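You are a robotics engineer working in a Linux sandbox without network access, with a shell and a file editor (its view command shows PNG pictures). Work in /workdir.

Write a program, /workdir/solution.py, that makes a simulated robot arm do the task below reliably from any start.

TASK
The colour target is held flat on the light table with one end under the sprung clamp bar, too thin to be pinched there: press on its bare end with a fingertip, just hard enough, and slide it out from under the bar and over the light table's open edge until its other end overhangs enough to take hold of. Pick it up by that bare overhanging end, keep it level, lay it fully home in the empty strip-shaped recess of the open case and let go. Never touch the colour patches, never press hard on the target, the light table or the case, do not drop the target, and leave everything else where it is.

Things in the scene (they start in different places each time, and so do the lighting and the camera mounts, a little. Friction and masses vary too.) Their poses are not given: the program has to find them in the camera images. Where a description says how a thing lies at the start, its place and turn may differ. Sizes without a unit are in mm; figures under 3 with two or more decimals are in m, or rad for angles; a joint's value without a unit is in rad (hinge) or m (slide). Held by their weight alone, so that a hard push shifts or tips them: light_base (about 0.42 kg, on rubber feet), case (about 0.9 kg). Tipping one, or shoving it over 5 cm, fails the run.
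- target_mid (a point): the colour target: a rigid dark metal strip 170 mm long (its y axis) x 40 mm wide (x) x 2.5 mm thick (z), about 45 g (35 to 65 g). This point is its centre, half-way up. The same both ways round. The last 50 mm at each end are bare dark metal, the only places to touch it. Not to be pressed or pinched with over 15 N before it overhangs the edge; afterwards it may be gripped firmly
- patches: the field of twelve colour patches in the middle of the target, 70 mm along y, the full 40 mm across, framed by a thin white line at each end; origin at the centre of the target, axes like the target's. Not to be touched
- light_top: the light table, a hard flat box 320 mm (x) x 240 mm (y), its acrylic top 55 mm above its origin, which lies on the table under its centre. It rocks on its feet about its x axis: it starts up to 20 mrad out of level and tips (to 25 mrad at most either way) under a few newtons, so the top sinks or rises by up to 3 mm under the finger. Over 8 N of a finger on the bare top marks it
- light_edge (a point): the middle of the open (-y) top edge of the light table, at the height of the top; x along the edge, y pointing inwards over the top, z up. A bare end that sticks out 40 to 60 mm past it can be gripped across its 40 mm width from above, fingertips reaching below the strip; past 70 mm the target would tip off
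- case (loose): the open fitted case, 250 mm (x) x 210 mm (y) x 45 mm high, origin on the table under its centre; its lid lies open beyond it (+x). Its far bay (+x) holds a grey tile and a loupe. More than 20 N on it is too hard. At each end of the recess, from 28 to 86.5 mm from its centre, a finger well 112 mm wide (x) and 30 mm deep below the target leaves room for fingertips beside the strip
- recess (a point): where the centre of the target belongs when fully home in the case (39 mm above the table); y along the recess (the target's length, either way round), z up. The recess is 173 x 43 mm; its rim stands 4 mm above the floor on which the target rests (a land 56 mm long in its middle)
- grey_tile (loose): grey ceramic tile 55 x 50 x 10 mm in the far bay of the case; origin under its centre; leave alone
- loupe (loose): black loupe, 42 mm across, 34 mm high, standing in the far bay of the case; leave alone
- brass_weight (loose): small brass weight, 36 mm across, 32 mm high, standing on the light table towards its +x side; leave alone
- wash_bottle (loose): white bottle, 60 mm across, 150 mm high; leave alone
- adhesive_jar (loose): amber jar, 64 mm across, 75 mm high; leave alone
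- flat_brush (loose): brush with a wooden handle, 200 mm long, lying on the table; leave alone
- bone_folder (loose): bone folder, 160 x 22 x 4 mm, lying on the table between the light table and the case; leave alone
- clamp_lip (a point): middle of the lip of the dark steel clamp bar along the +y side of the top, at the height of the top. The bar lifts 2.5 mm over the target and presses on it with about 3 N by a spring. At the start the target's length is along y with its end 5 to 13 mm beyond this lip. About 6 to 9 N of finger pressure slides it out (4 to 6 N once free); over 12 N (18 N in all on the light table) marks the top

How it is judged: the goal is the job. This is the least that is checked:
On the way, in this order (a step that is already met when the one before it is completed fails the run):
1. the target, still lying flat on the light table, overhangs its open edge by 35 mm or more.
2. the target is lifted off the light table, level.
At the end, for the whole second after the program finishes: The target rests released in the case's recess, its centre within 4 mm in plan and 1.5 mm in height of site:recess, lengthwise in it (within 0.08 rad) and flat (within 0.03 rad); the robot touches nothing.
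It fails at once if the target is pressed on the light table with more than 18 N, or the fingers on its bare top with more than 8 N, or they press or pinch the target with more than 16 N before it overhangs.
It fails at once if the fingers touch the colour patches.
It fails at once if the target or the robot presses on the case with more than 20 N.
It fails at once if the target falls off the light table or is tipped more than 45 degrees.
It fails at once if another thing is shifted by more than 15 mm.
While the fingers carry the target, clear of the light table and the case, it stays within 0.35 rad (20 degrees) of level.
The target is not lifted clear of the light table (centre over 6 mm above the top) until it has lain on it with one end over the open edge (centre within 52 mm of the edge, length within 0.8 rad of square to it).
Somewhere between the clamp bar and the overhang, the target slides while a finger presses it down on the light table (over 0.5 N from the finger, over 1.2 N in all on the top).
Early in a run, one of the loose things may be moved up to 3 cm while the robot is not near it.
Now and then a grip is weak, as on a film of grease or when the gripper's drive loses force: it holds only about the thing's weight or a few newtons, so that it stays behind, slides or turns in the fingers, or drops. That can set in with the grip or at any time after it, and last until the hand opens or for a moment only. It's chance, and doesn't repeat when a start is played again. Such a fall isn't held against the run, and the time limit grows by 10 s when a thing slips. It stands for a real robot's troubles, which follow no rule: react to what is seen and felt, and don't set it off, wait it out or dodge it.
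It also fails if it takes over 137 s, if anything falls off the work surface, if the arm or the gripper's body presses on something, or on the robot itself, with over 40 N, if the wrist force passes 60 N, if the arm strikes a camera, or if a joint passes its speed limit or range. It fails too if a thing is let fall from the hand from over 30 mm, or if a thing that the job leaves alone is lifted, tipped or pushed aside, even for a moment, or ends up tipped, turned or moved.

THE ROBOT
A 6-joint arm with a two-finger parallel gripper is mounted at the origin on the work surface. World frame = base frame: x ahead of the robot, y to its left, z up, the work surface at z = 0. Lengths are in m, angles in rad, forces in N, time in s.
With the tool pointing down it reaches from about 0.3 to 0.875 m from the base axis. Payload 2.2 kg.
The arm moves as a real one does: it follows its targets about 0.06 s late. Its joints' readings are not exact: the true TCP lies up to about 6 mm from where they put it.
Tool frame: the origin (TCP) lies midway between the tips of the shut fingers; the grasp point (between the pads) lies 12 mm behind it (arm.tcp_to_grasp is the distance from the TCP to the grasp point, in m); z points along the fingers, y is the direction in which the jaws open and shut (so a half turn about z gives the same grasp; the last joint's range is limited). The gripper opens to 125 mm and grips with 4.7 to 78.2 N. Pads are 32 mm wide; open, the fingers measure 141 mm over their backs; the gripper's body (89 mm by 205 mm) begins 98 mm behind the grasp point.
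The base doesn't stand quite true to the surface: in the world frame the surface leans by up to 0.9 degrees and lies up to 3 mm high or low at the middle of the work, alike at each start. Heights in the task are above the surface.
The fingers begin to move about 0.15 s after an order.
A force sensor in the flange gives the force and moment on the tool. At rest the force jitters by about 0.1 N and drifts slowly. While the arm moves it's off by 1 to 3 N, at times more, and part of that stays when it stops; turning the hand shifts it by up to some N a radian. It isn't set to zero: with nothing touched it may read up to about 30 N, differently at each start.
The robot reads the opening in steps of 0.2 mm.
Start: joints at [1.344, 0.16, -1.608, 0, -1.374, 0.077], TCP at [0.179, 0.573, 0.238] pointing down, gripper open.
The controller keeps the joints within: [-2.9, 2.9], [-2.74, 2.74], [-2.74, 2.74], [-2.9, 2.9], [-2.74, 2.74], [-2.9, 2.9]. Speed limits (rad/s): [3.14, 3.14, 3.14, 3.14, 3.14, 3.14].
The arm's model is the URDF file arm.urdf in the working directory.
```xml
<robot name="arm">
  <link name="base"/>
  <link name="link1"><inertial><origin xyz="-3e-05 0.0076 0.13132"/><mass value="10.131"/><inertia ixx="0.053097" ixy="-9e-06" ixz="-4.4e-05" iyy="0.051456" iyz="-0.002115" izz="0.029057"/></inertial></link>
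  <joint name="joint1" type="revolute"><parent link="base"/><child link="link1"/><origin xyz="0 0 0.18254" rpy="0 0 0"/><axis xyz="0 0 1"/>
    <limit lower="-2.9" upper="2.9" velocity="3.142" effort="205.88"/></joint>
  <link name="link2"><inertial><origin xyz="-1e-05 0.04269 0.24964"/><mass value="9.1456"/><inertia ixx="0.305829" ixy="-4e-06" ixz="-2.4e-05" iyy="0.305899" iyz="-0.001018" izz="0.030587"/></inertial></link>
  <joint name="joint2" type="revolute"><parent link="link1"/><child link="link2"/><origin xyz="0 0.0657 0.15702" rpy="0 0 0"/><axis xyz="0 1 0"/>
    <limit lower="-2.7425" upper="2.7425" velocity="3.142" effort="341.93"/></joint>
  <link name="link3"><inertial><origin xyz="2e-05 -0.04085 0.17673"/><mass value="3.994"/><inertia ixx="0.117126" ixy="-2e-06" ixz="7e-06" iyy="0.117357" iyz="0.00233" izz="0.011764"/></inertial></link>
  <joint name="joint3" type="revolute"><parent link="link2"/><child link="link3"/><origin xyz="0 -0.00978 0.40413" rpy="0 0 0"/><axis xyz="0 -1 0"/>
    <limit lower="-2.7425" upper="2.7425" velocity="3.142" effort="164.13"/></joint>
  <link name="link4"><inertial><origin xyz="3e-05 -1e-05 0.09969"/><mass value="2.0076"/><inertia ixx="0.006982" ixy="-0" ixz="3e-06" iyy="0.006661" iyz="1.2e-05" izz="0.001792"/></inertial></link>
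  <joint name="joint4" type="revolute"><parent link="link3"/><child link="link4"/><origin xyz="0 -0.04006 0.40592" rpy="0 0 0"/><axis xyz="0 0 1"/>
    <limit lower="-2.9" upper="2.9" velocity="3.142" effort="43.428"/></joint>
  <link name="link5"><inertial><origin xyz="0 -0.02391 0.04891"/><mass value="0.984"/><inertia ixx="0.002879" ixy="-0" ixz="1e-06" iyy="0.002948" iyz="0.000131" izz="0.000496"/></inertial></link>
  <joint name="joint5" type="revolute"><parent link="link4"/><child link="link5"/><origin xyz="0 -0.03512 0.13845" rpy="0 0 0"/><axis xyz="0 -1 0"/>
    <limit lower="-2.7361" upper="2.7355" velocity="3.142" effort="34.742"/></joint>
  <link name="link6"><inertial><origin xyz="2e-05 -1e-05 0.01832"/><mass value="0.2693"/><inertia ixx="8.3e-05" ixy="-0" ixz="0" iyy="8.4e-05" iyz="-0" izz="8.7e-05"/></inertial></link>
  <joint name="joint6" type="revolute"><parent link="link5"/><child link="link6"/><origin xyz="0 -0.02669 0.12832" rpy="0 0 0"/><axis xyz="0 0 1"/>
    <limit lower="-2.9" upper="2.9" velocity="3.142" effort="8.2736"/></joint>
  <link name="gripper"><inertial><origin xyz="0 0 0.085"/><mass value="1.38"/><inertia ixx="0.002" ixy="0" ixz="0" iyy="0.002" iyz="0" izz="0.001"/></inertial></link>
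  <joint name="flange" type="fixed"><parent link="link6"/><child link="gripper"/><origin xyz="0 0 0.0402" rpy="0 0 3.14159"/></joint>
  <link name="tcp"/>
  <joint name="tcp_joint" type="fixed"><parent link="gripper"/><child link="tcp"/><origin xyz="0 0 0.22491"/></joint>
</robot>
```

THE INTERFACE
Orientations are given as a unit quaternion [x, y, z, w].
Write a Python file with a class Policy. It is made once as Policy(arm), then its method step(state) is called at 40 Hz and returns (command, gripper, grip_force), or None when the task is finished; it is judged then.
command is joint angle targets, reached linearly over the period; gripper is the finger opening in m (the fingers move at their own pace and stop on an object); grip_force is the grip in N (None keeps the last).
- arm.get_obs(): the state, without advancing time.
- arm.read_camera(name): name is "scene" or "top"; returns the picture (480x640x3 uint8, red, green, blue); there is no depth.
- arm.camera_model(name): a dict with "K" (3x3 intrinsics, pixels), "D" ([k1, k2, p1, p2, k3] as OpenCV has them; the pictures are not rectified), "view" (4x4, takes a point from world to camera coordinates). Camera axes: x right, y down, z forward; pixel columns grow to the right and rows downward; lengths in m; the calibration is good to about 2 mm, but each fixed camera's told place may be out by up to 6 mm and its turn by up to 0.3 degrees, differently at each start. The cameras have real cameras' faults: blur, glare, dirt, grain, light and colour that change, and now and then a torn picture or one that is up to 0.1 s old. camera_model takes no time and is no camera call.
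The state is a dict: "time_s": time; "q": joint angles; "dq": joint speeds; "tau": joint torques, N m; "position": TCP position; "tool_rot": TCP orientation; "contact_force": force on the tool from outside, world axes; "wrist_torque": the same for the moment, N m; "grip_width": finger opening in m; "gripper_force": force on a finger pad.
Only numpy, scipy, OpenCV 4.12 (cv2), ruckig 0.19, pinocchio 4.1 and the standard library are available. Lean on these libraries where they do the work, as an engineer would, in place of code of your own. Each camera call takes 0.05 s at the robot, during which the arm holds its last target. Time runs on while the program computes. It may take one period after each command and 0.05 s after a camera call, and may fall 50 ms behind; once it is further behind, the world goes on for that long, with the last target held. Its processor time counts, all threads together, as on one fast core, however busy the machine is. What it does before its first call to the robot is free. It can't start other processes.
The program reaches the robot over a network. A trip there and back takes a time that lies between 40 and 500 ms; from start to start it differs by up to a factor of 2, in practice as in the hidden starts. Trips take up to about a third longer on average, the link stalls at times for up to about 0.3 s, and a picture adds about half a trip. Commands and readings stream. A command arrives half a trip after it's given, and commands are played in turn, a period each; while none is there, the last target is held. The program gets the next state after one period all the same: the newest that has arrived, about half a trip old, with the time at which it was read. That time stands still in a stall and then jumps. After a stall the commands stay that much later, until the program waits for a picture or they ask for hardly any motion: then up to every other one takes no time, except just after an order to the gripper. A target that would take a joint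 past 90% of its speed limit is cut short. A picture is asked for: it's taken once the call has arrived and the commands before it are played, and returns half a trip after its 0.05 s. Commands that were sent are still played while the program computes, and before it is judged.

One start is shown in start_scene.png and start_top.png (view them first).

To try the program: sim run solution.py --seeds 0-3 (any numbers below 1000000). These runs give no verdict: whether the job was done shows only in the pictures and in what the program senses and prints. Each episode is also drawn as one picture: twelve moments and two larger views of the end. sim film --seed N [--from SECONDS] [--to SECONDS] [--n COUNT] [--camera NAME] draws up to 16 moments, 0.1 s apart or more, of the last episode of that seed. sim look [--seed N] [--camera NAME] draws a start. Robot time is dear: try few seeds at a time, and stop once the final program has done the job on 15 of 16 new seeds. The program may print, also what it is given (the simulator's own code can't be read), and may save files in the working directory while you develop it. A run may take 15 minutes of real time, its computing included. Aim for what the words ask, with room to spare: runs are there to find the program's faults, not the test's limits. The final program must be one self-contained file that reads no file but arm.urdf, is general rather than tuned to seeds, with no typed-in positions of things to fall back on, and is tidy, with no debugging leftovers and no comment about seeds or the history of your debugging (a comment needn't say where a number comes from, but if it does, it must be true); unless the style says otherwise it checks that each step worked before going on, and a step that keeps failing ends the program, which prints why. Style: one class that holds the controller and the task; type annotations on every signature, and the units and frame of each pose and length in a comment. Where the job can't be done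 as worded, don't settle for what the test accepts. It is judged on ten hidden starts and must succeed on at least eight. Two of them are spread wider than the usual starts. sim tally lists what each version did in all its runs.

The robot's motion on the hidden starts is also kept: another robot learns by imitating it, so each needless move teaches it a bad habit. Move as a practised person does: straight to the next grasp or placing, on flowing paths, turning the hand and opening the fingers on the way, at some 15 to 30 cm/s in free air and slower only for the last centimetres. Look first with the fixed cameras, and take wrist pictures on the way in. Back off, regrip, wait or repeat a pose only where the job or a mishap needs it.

View /workdir/start_scene.png

View /workdir/start_top.png

```bash
cd /workdir; ls -la; cat arm.urdf; sim --help; sim run --help; sim look --help; sim film --help; nproc; python3 -c "import matplotlib, PIL"
```

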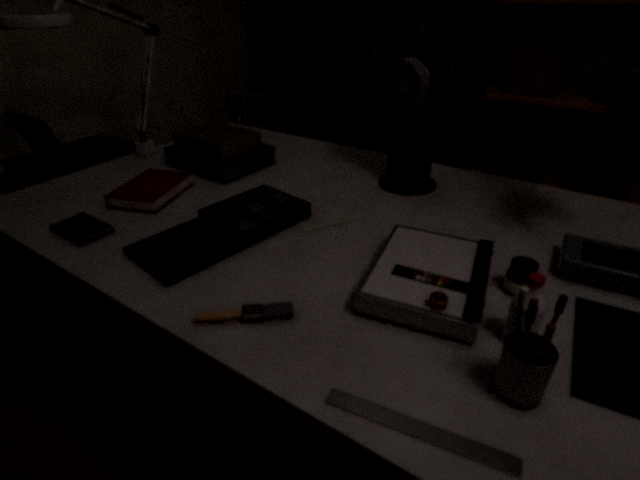

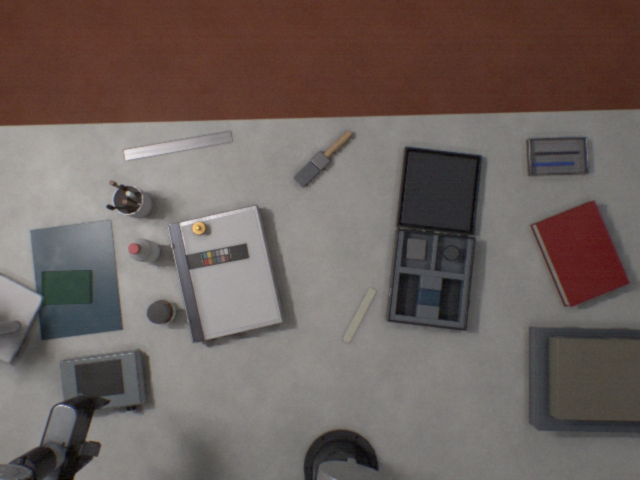

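```text
total 660
drwxr-xr-x  3 agent agent   4096 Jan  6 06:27 .
drwxr-xr-x 23 root  root    4096 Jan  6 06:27 ..
-rw-r--r--  1 agent agent   3061 Jan  1  1970 arm.urdf
drwxr-xr-x  2 agent agent   4096 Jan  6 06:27 pics
-rw-r--r--  1 agent agent 290903 Jan  1  1970 start_scene.png
-rw-r--r--  1 agent agent 362452 Jan  1  1970 start_top.png
<robot name="arm">
  <link name="base"/>
  <link name="link1"><inertial><origin xyz="-3e-05 0.0076 0.13132"/><mass value="10.131"/><inertia ixx="0.053097" ixy="-9e-06" ixz="-4.4e-05" iyy="0.051456" iyz="-0.002115" izz="0.029057"/></inertial></link>
  <joint name="joint1" type="revolute"><parent link="base"/><child link="link1"/><origin xyz="0 0 0.18254" rpy="0 0 0"/><axis xyz="0 0 1"/>
    <limit lower="-2.9" upper="2.9" velocity="3.142" effort="205.88"/></joint>
  <link name="link2"><inertial><origin xyz="-1e-05 0.04269 0.24964"/><mass value="9.1456"/><inertia ixx="0.305829" ixy="-4e-06" ixz="-2.4e-05" iyy="0.305899" iyz="-0.001018" izz="0.030587"/></inertial></link>
  <joint name="joint2" type="revolute"><parent link="link1"/><child link="link2"/><origin xyz="0 0.0657 0.15702" rpy="0 0 0"/><axis xyz="0 1 0"/>
    <limit lower="-2.7425" upper="2.7425" velocity="3.142" effort="341.93"/></joint>
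  <link name="link3"><inertial><origin xyz="2e-05 -0.04085 0.17673"/><mass value="3.994"/><inertia ixx="0.117126" ixy="-2e-06" ixz="7e-06" iyy="0.117357" iyz="0.00233" izz="0.011764"/></inertial></link>
  <joint name="joint3" type="revolute"><parent link="link2"/><child link="link3"/><origin xyz="0 -0.00978 0.40413" rpy="0 0 0"/><axis xyz="0 -1 0"/>
    <limit lower="-2.7425" upper="2.7425" velocity="3.142" effort="164.13"/></joint>
  <link name="link4"><inertial><origin xyz="3e-05 -1e-05 0.09969"/><mass value="2.0076"/><inertia ixx="0.006982" ixy="-0" ixz="3e-06" iyy="0.006661" iyz="1.2e-05" izz="0.001792"/></inertial></link>
  <joint name="joint4" type="revolute"><parent link="link3"/><child link="link4"/><origin xyz="0 -0.04006 0.40592" rpy="0 0 0"/><axis xyz="0 0 1"/>
    <limit lower="-2.9" upper="2.9" velocity="3.142" effort="43.428"/></joint>
  <link name="link5"><inertial><origin xyz="0 -0.02391 0.04891"/><mass value="0.984"/><inertia ixx="0.002879" ixy="-0" ixz="1e-06" iyy="0.002948" iyz="0.000131" izz="0.000496"/></inertial></link>
  <joint name="joint5" type="revolute"><parent link="link4"/><child link="link5"/><origin xyz="0 -0.03512 0.13845" rpy="0 0 0"/><axis xyz="0 -1 0"/>
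    <limit lower="-2.7361" upper="2.7355" velocity="3.142" effort="34.742"/></joint>
  <link name="link6"><inertial><origin xyz="2e-05 -1e-05 0.01832"/><mass value="0.2693"/><inertia ixx="8.3e-05" ixy="-0" ixz="0" iyy="8.4e-05" iyz="-0" izz="8.7e-05"/></inertial></link>
  <joint name="joint6" type="revolute"><parent link="link5"/><child link="link6"/><origin xyz="0 -0.02669 0.12832" rpy="0 0 0"/><axis xyz="0 0 1"/>
    <limit lower="-2.9" upper="2.9" velocity="3.142" effort="8.2736"/></joint>
  <link name="gripper"><inertial><origin xyz="0 0 0.085"/><mass value="1.38"/><inertia ixx="0.002" ixy="0" ixz="0" iyy="0.002" iyz="0" izz="0.001"/></inertial></link>
  <joint name="flange" type="fixed"><parent link="link6"/><child link="gripper"/><origin xyz="0 0 0.0402" rpy="0 0 3.14159"/></joint>
  <link name="tcp"/>
  <joint name="tcp_joint" type="fixed"><parent link="gripper"/><child link="tcp"/><origin xyz="0 0 0.22491"/></joint>
</robot>usage: sim [-h] {run,look,film,tally} ...

positional arguments:
  {run,look,film,tally}

options:
  -h, --help            show this help message and exit
usage: sim run [-h] [--seeds SEEDS] [--film] program

positional arguments:
  program

options:
  -h, --help     show this help message and exit
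  --seeds SEEDS
  --film
usage: sim look [-h] [--seed SEED] [--camera CAMERA]

options:
  -h, --help       show this help message and exit
  --seed SEED
  --camera CAMERA
usage: sim film [-h] [--seed SEED] [--from START] [--to STOP] [--n N]
                [--camera CAMERA]

options:
  -h, --help       show this help message and exit
  --seed SEED
  --from START
  --to STOP
  --n N
  --camera CAMERA
4
Traceback (most recent call last):
  File "<string>", line 1, in <module>
    import matplotlib, PIL
ModuleNotFoundError: No module named 'matplotlib'
```

```bash
cd /workdir; for s in 0 1 2 3; do sim look --seed $s; done; ls pics; sim tally
```

```text
picture: /workdir/pics/look_1.png
picture: /workdir/pics/look_2.png
picture: /workdir/pics/look_3.png
picture: /workdir/pics/look_4.png
look_1.png
look_2.png
look_3.png
look_4.png
no runs yet
```

View /workdir/pics/look_1.png

View /workdir/pics/look_2.png

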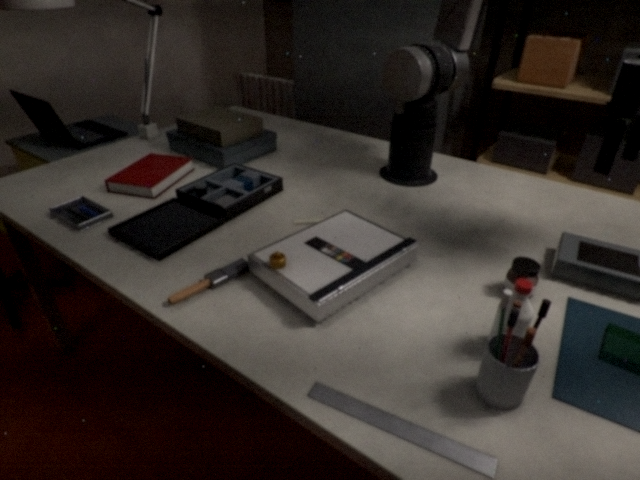

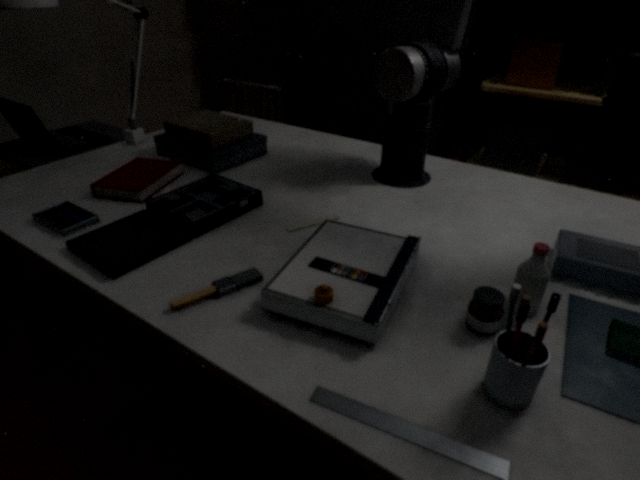

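```bash
cd /workdir; mkdir -p data dev; cat > dev/probe.py <<'E'
import numpy as np, cv2, time, pickle, os, glob
class Policy:
    def __init__(s, arm):
        s.arm=arm; s.n=0
        s.id=len(glob.glob('/workdir/data/p*.pkl'))
        d={c:arm.camera_model(c) for c in('top','scene')}
        print(d, [a for a in dir(arm) if a[0]!='_'], arm.tcp_to_grasp)
        o=arm.get_obs(); print(o)
        d['obs']=o
        d['im']={'top':[],'scene':[]}
        for c in ('top','scene','top','scene','top'):
            d['im'][c].append(arm.read_camera(c)); print(c,arm.get_obs()['time_s'])
        pickle.dump(d,open('/workdir/data/p%02d.pkl'%s.id,'wb'))
    def step(s,st):
        s.n+=1
        print(round(st['time_s'],3),end=' ')
        if s.n>8: return None
        return st['q'],0.1,None
E
sim run dev/probe.py --seeds 0-3; ls data pics
```

```text
seed 0: ran (5.06 s)
  peaks (forces smoothed over 0.04 s; joint_speed as a share of its limit): {'wrist_N': 4.1, 'joint_speed': 0.04}
  printed:
    {'top': {'K': array([[611.57333333,   0.        , 318.54      ],
           [  0.        , 611.14666667, 244.51333333],
           [  0.        ,   0.        ,   1.        ]]), 'D': array([0., 0., 0., 0., 0.]), 'view': array([[-0.00730354, -0.9999502 ,  0.00680091,  0.04587778],
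           [-0.99808319,  0.0068716 , -0.06150381,  0.59606641],
           [ 0.06145401, -0.00723707, -0.99808368,  1.62568293],
           [ 0.        ,  0.        ,  0.        ,  1.        ]])}, 'scene': {'K': array([[429.8,   0. , 320.5],
           [  0. , 429.6, 239.9],
           [  0. ,   0. ,   1. ]]), 'D': array([-0.028 ,  0.0185,  0.    ,  0.    ,  0.    ]), 'view': array([[-0.58949133,  0.80769532,  0.01132391,  0.2951683 ],
           [ 0.4208188 ,  0.31903764, -0.84919169, -0.21507667],
           [-0.68950091, -0.49582583, -0.5279633 ,  1.47830972],
           [ 0.        ,  0.        ,  0.        ,  1.        ]])}} ['Unreachable', 'camera_model', 'get_obs', 'read_camera', 'tcp_to_grasp'] 0.0115
    {'time_s': 0.0, 'q': array([ 1.34390646,  0.16616935, -1.6177731 ,  0.00248107, -1.37349012,
            0.07665847]), 'dq': array([-0.000245  ,  0.00649151, -0.01064981,  0.00230555, -0.00487257,
           -0.00011931]), 'tau': array([-5.20478270e-01, -3.90761202e+01,  3.00937652e+01, -1.88582845e+00,
           -7.74439389e-02,  1.63990078e-03]), 'position': array([0.17715113, 0.56732286, 0.22944021]), 'tool_rot': array([ 0.80601093,  0.59184641, -0.00679658,  0.00424333]), 'contact_force': array([  3.40649732,   6.38320135, -10.68139471]), 'wrist_torque': array([ 0.16384568, -0.20568392, -0.06922901]), 'gripper_force': 0.0, 'grip_width': 0.125064}
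    top 0.4833
    scene 1.15
    top 1.775
    scene 2.4583
    top 3.0583
    3.058 3.083 3.108 3.133 3.158 3.183 3.208 3.233 3.258 
seed 1: ran (5.09 s)
  peaks (forces smoothed over 0.04 s; joint_speed as a share of its limit): {'wrist_N': 4.1, 'joint_speed': 0.04}
  printed:
    {'top': {'K': array([[611.57333333,   0.        , 318.54      ],
           [  0.        , 611.14666667, 244.51333333],
           [  0.        ,   0.        ,   1.        ]]), 'D': array([0., 0., 0., 0., 0.]), 'view': array([[-0.02014919, -0.99979428,  0.00232372,  0.06995394],
           [-0.99746665,  0.01994358, -0.0682827 ,  0.59034982],
           [ 0.06822231, -0.00369367, -0.99766331,  1.64382946],
           [ 0.        ,  0.        ,  0.        ,  1.        ]])}, 'scene': {'K': array([[429.8,   0. , 320.5],
           [  0. , 429.6, 239.9],
           [  0. ,   0. ,   1. ]]), 'D': array([-0.028 ,  0.0185,  0.    ,  0.    ,  0.    ]), 'view': array([[-0.56447894,  0.82538869,  0.00985108,  0.27350077],
           [ 0.4184101 ,  0.29639513, -0.85853533, -0.22109854],
           [-0.71154516, -0.48050332, -0.51265977,  1.460501  ],
           [ 0.        ,  0.        ,  0.        ,  1.        ]])}} ['Unreachable', 'camera_model', 'get_obs', 'read_camera', 'tcp_to_grasp'] 0.0115
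    {'time_s': 0.0, 'q': array([ 1.34392516,  0.16618649, -1.61779917,  0.00246245, -1.37348484,
            0.07670792]), 'dq': array([-0.00093525,  0.00697809, -0.01050259,  0.00267944, -0.0029518 ,
            0.00075163]), 'tau': array([-5.18994418e-01, -3.90850931e+01,  3.00971518e+01, -1.88481227e+00,
           -6.98825610e-02,  5.27493158e-03]), 'position': array([0.17714464, 0.56731205, 0.22941742]), 'tool_rot': array([ 0.80601882,  0.59183544, -0.00680487,  0.00426284]), 'contact_force': array([ 0.90523138, -6.20228355, -2.75749862]), 'wrist_torque': array([-0.05720653,  0.03000987, -0.06527635]), 'gripper_force': 0.0, 'grip_width': 0.125064}
    top 0.475
    scene 1.075
    top 1.7
    scene 2.3833
    top 3.1583
    3.158 3.183 3.208 3.25 3.275 3.3 3.325 3.35 3.375 
seed 2: ran (4.0 s)
  peaks (forces smoothed over 0.04 s; joint_speed as a share of its limit): {'wrist_N': 4.11, 'joint_speed': 0.04}
  printed:
    {'top': {'K': array([[611.57333333,   0.        , 318.54      ],
           [  0.        , 611.14666667, 244.51333333],
           [  0.        ,   0.        ,   1.        ]]), 'D': array([0., 0., 0., 0., 0.]), 'view': array([[ 0.01488368, -0.99959627,  0.02420256,  0.03311621],
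           [-0.99768991, -0.01645114, -0.0659106 ,  0.60089141],
           [ 0.06628215, -0.02316565, -0.99753197,  1.6504728 ],
           [ 0.        ,  0.        ,  0.        ,  1.        ]])}, 'scene': {'K': array([[429.8,   0. , 320.5],
           [  0. , 429.6, 239.9],
           [  0. ,   0. ,   1. ]]), 'D': array([-0.028 ,  0.0185,  0.    ,  0.    ,  0.    ]), 'view': array([[-0.58809939,  0.80858594, -0.01810762,  0.31644942],
           [ 0.42671644,  0.2911842 , -0.8562271 , -0.22513296],
           [-0.68706054, -0.51127345, -0.51628217,  1.48568665],
           [ 0.        ,  0.        ,  0.        ,  1.        ]])}} ['Unreachable', 'camera_model', 'get_obs', 'read_camera', 'tcp_to_grasp'] 0.0115
    {'time_s': 0.0, 'q': array([ 1.34395032,  0.16618713, -1.61778715,  0.00247932, -1.37350518,
            0.07672293]), 'dq': array([-0.00105973,  0.00635489, -0.00901546,  0.00308113, -0.00343546,
           -0.00085327]), 'tau': array([-5.20453688e-01, -3.90911247e+01,  3.00934978e+01, -1.88596486e+00,
           -7.68230484e-02, -6.02614801e-03]), 'position': array([0.17712352, 0.56731585, 0.22942248]), 'tool_rot': array([ 0.80601678,  0.59183814, -0.00681357,  0.00425963]), 'contact_force': array([-0.25616199, -2.26726831, -9.1976188 ]), 'wrist_torque': array([ 0.07306699,  0.12983145, -0.03207266]), 'gripper_force': 0.0, 'grip_width': 0.125064}
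    top 0.3
    scene 0.7917
    top 1.2417
    scene 1.7583
    top 2.2167
    2.217 2.225 2.225 2.25 2.275 2.3 2.325 2.392 2.417 
seed 3: ran (4.33 s)
  peaks (forces smoothed over 0.04 s; joint_speed as a share of its limit): {'wrist_N': 4.07, 'joint_speed': 0.04}
  printed:
    {'top': {'K': array([[611.57333333,   0.        , 318.54      ],
           [  0.        , 611.14666667, 244.51333333],
           [  0.        ,   0.        ,   1.        ]]), 'D': array([0., 0., 0., 0., 0.]), 'view': array([[ 2.33735729e-02, -9.99726725e-01,  3.89515440e-04,
             5.20060243e-02],
           [-9.98776579e-01, -2.33683385e-02, -4.35805740e-02,
             5.77023746e-01],
           [ 4.35777668e-02,  6.29594825e-04, -9.99049840e-01,
             1.66249549e+00],
           [ 0.00000000e+00,  0.00000000e+00,  0.00000000e+00,
             1.00000000e+00]])}, 'scene': {'K': array([[429.8,   0. , 320.5],
           [  0. , 429.6, 239.9],
           [  0. ,   0. ,   1. ]]), 'D': array([-0.028 ,  0.0185,  0.    ,  0.    ,  0.    ]), 'view': array([[-0.58245027,  0.81285428, -0.00442618,  0.31083274],
           [ 0.42571324,  0.30039686, -0.85353967, -0.2244982 ],
           [-0.69247377, -0.4990287 , -0.52100906,  1.48099844],
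           [ 0.        ,  0.        ,  0.        ,  1.        ]])}} ['Unreachable', 'camera_model', 'get_obs', 'read_camera', 'tcp_to_grasp'] 0.0115
    {'time_s': 0.0, 'q': array([ 1.34393219,  0.16618376, -1.61780582,  0.0024772 , -1.37345967,
            0.07669807]), 'dq': array([-0.00122411,  0.00730086, -0.00954098,  0.00327982, -0.00423747,
           -0.00061887]), 'tau': array([-5.26180752e-01, -3.91012585e+01,  3.00919562e+01, -1.87828809e+00,
           -7.35940789e-02, -2.07843508e-03]), 'position': array([0.1771366 , 0.56732103, 0.2294145 ]), 'tool_rot': array([ 0.80601478,  0.59184106, -0.00680153,  0.00425043]), 'contact_force': array([3.0484753 , 0.07111556, 0.44753537]), 'wrist_torque': array([-0.00660347, -0.03934881, -0.01311732]), 'gripper_force': 0.0, 'grip_width': 0.125064}
    top 0.3833
    scene 0.8583
    top 1.45
    scene 1.975
    top 2.4833
    2.483 2.508 2.533 2.558 2.558 2.583 2.608 2.633 2.658 
seed 0 drawn, picture: /workdir/pics/film_4_0.png
seed 1 drawn, picture: /workdir/pics/film_4_1.png
seed 2 drawn, picture: /workdir/pics/film_4_2.png
seed 3 drawn, picture: /workdir/pics/film_4_3.png
4 run
data:
p00.pkl

pics:
film_4_0.png
film_4_1.png
film_4_2.png
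film_4_3.png
look_1.png
look_2.png
look_3.png
look_4.png
```

View /workdir/pics/film_4_0.png

```bash
cd /workdir; for s in 0 1 2 3 4 5 6 7; do sim look --seed $s --camera top; done; sim look --seed 0 --camera foo; python3 -c "
import cv2,numpy as np
ims=[cv2.imread('pics/look_%d.png'%i) for i in range(5,13)]
print(ims[0].shape)
cv2.imwrite('dev/v.png',np.vstack([np.hstack([i[90:420] for i in ims[k:k+2]]) for k in (0,2,4,6)]))"
```

View /workdir/dev/v.png

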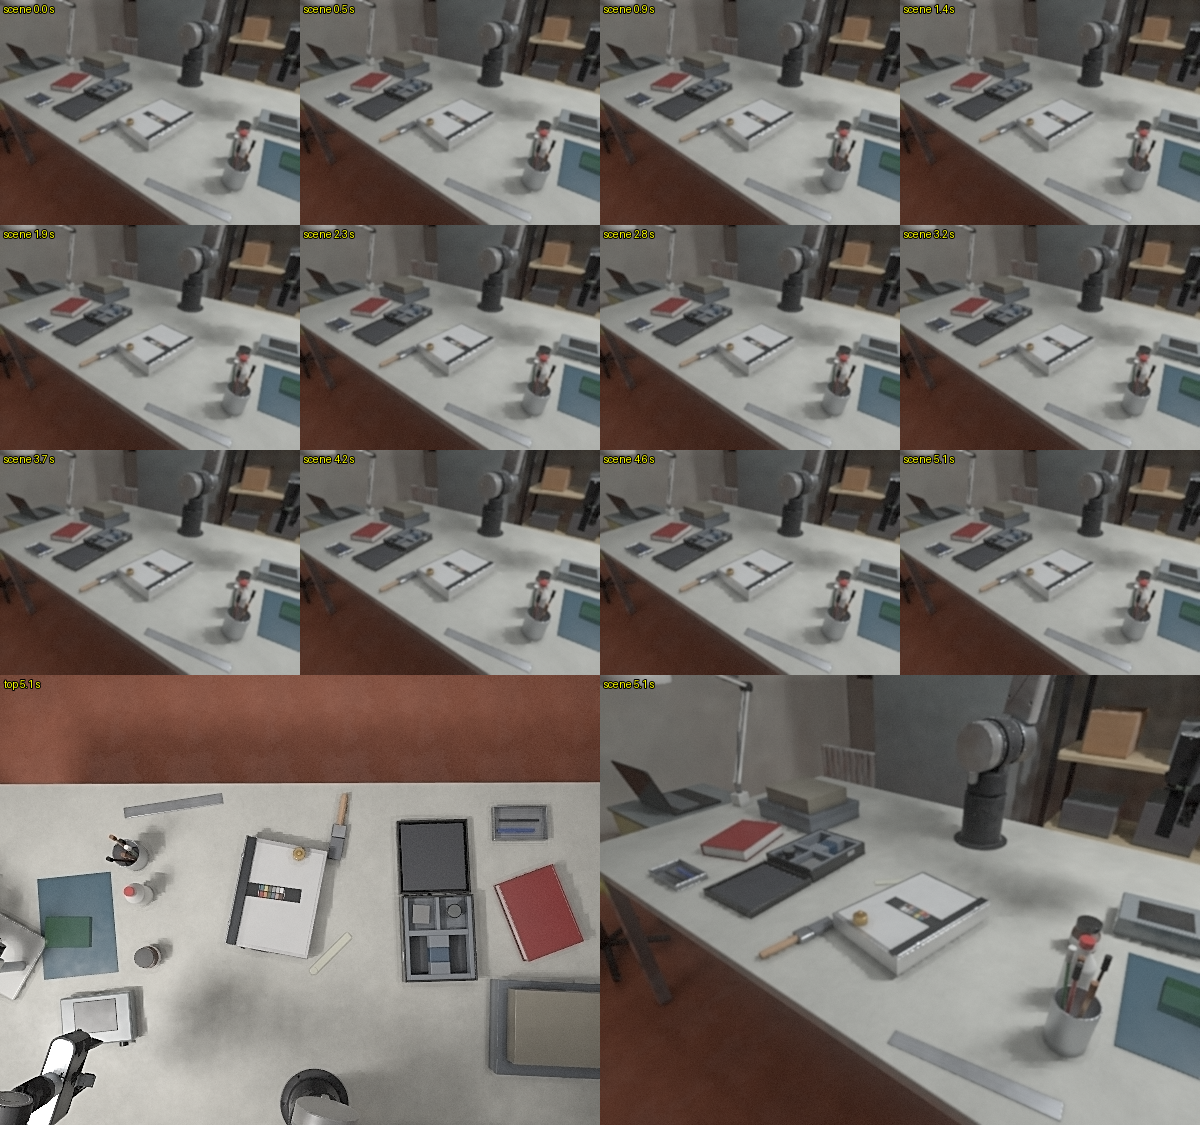

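```text
picture: /workdir/pics/look_5.png
picture: /workdir/pics/look_6.png
picture: /workdir/pics/look_7.png
picture: /workdir/pics/look_8.png
picture: /workdir/pics/look_9.png
picture: /workdir/pics/look_10.png
picture: /workdir/pics/look_11.png
picture: /workdir/pics/look_12.png
(480, 640, 3)
refused: cameras: scene, top
```

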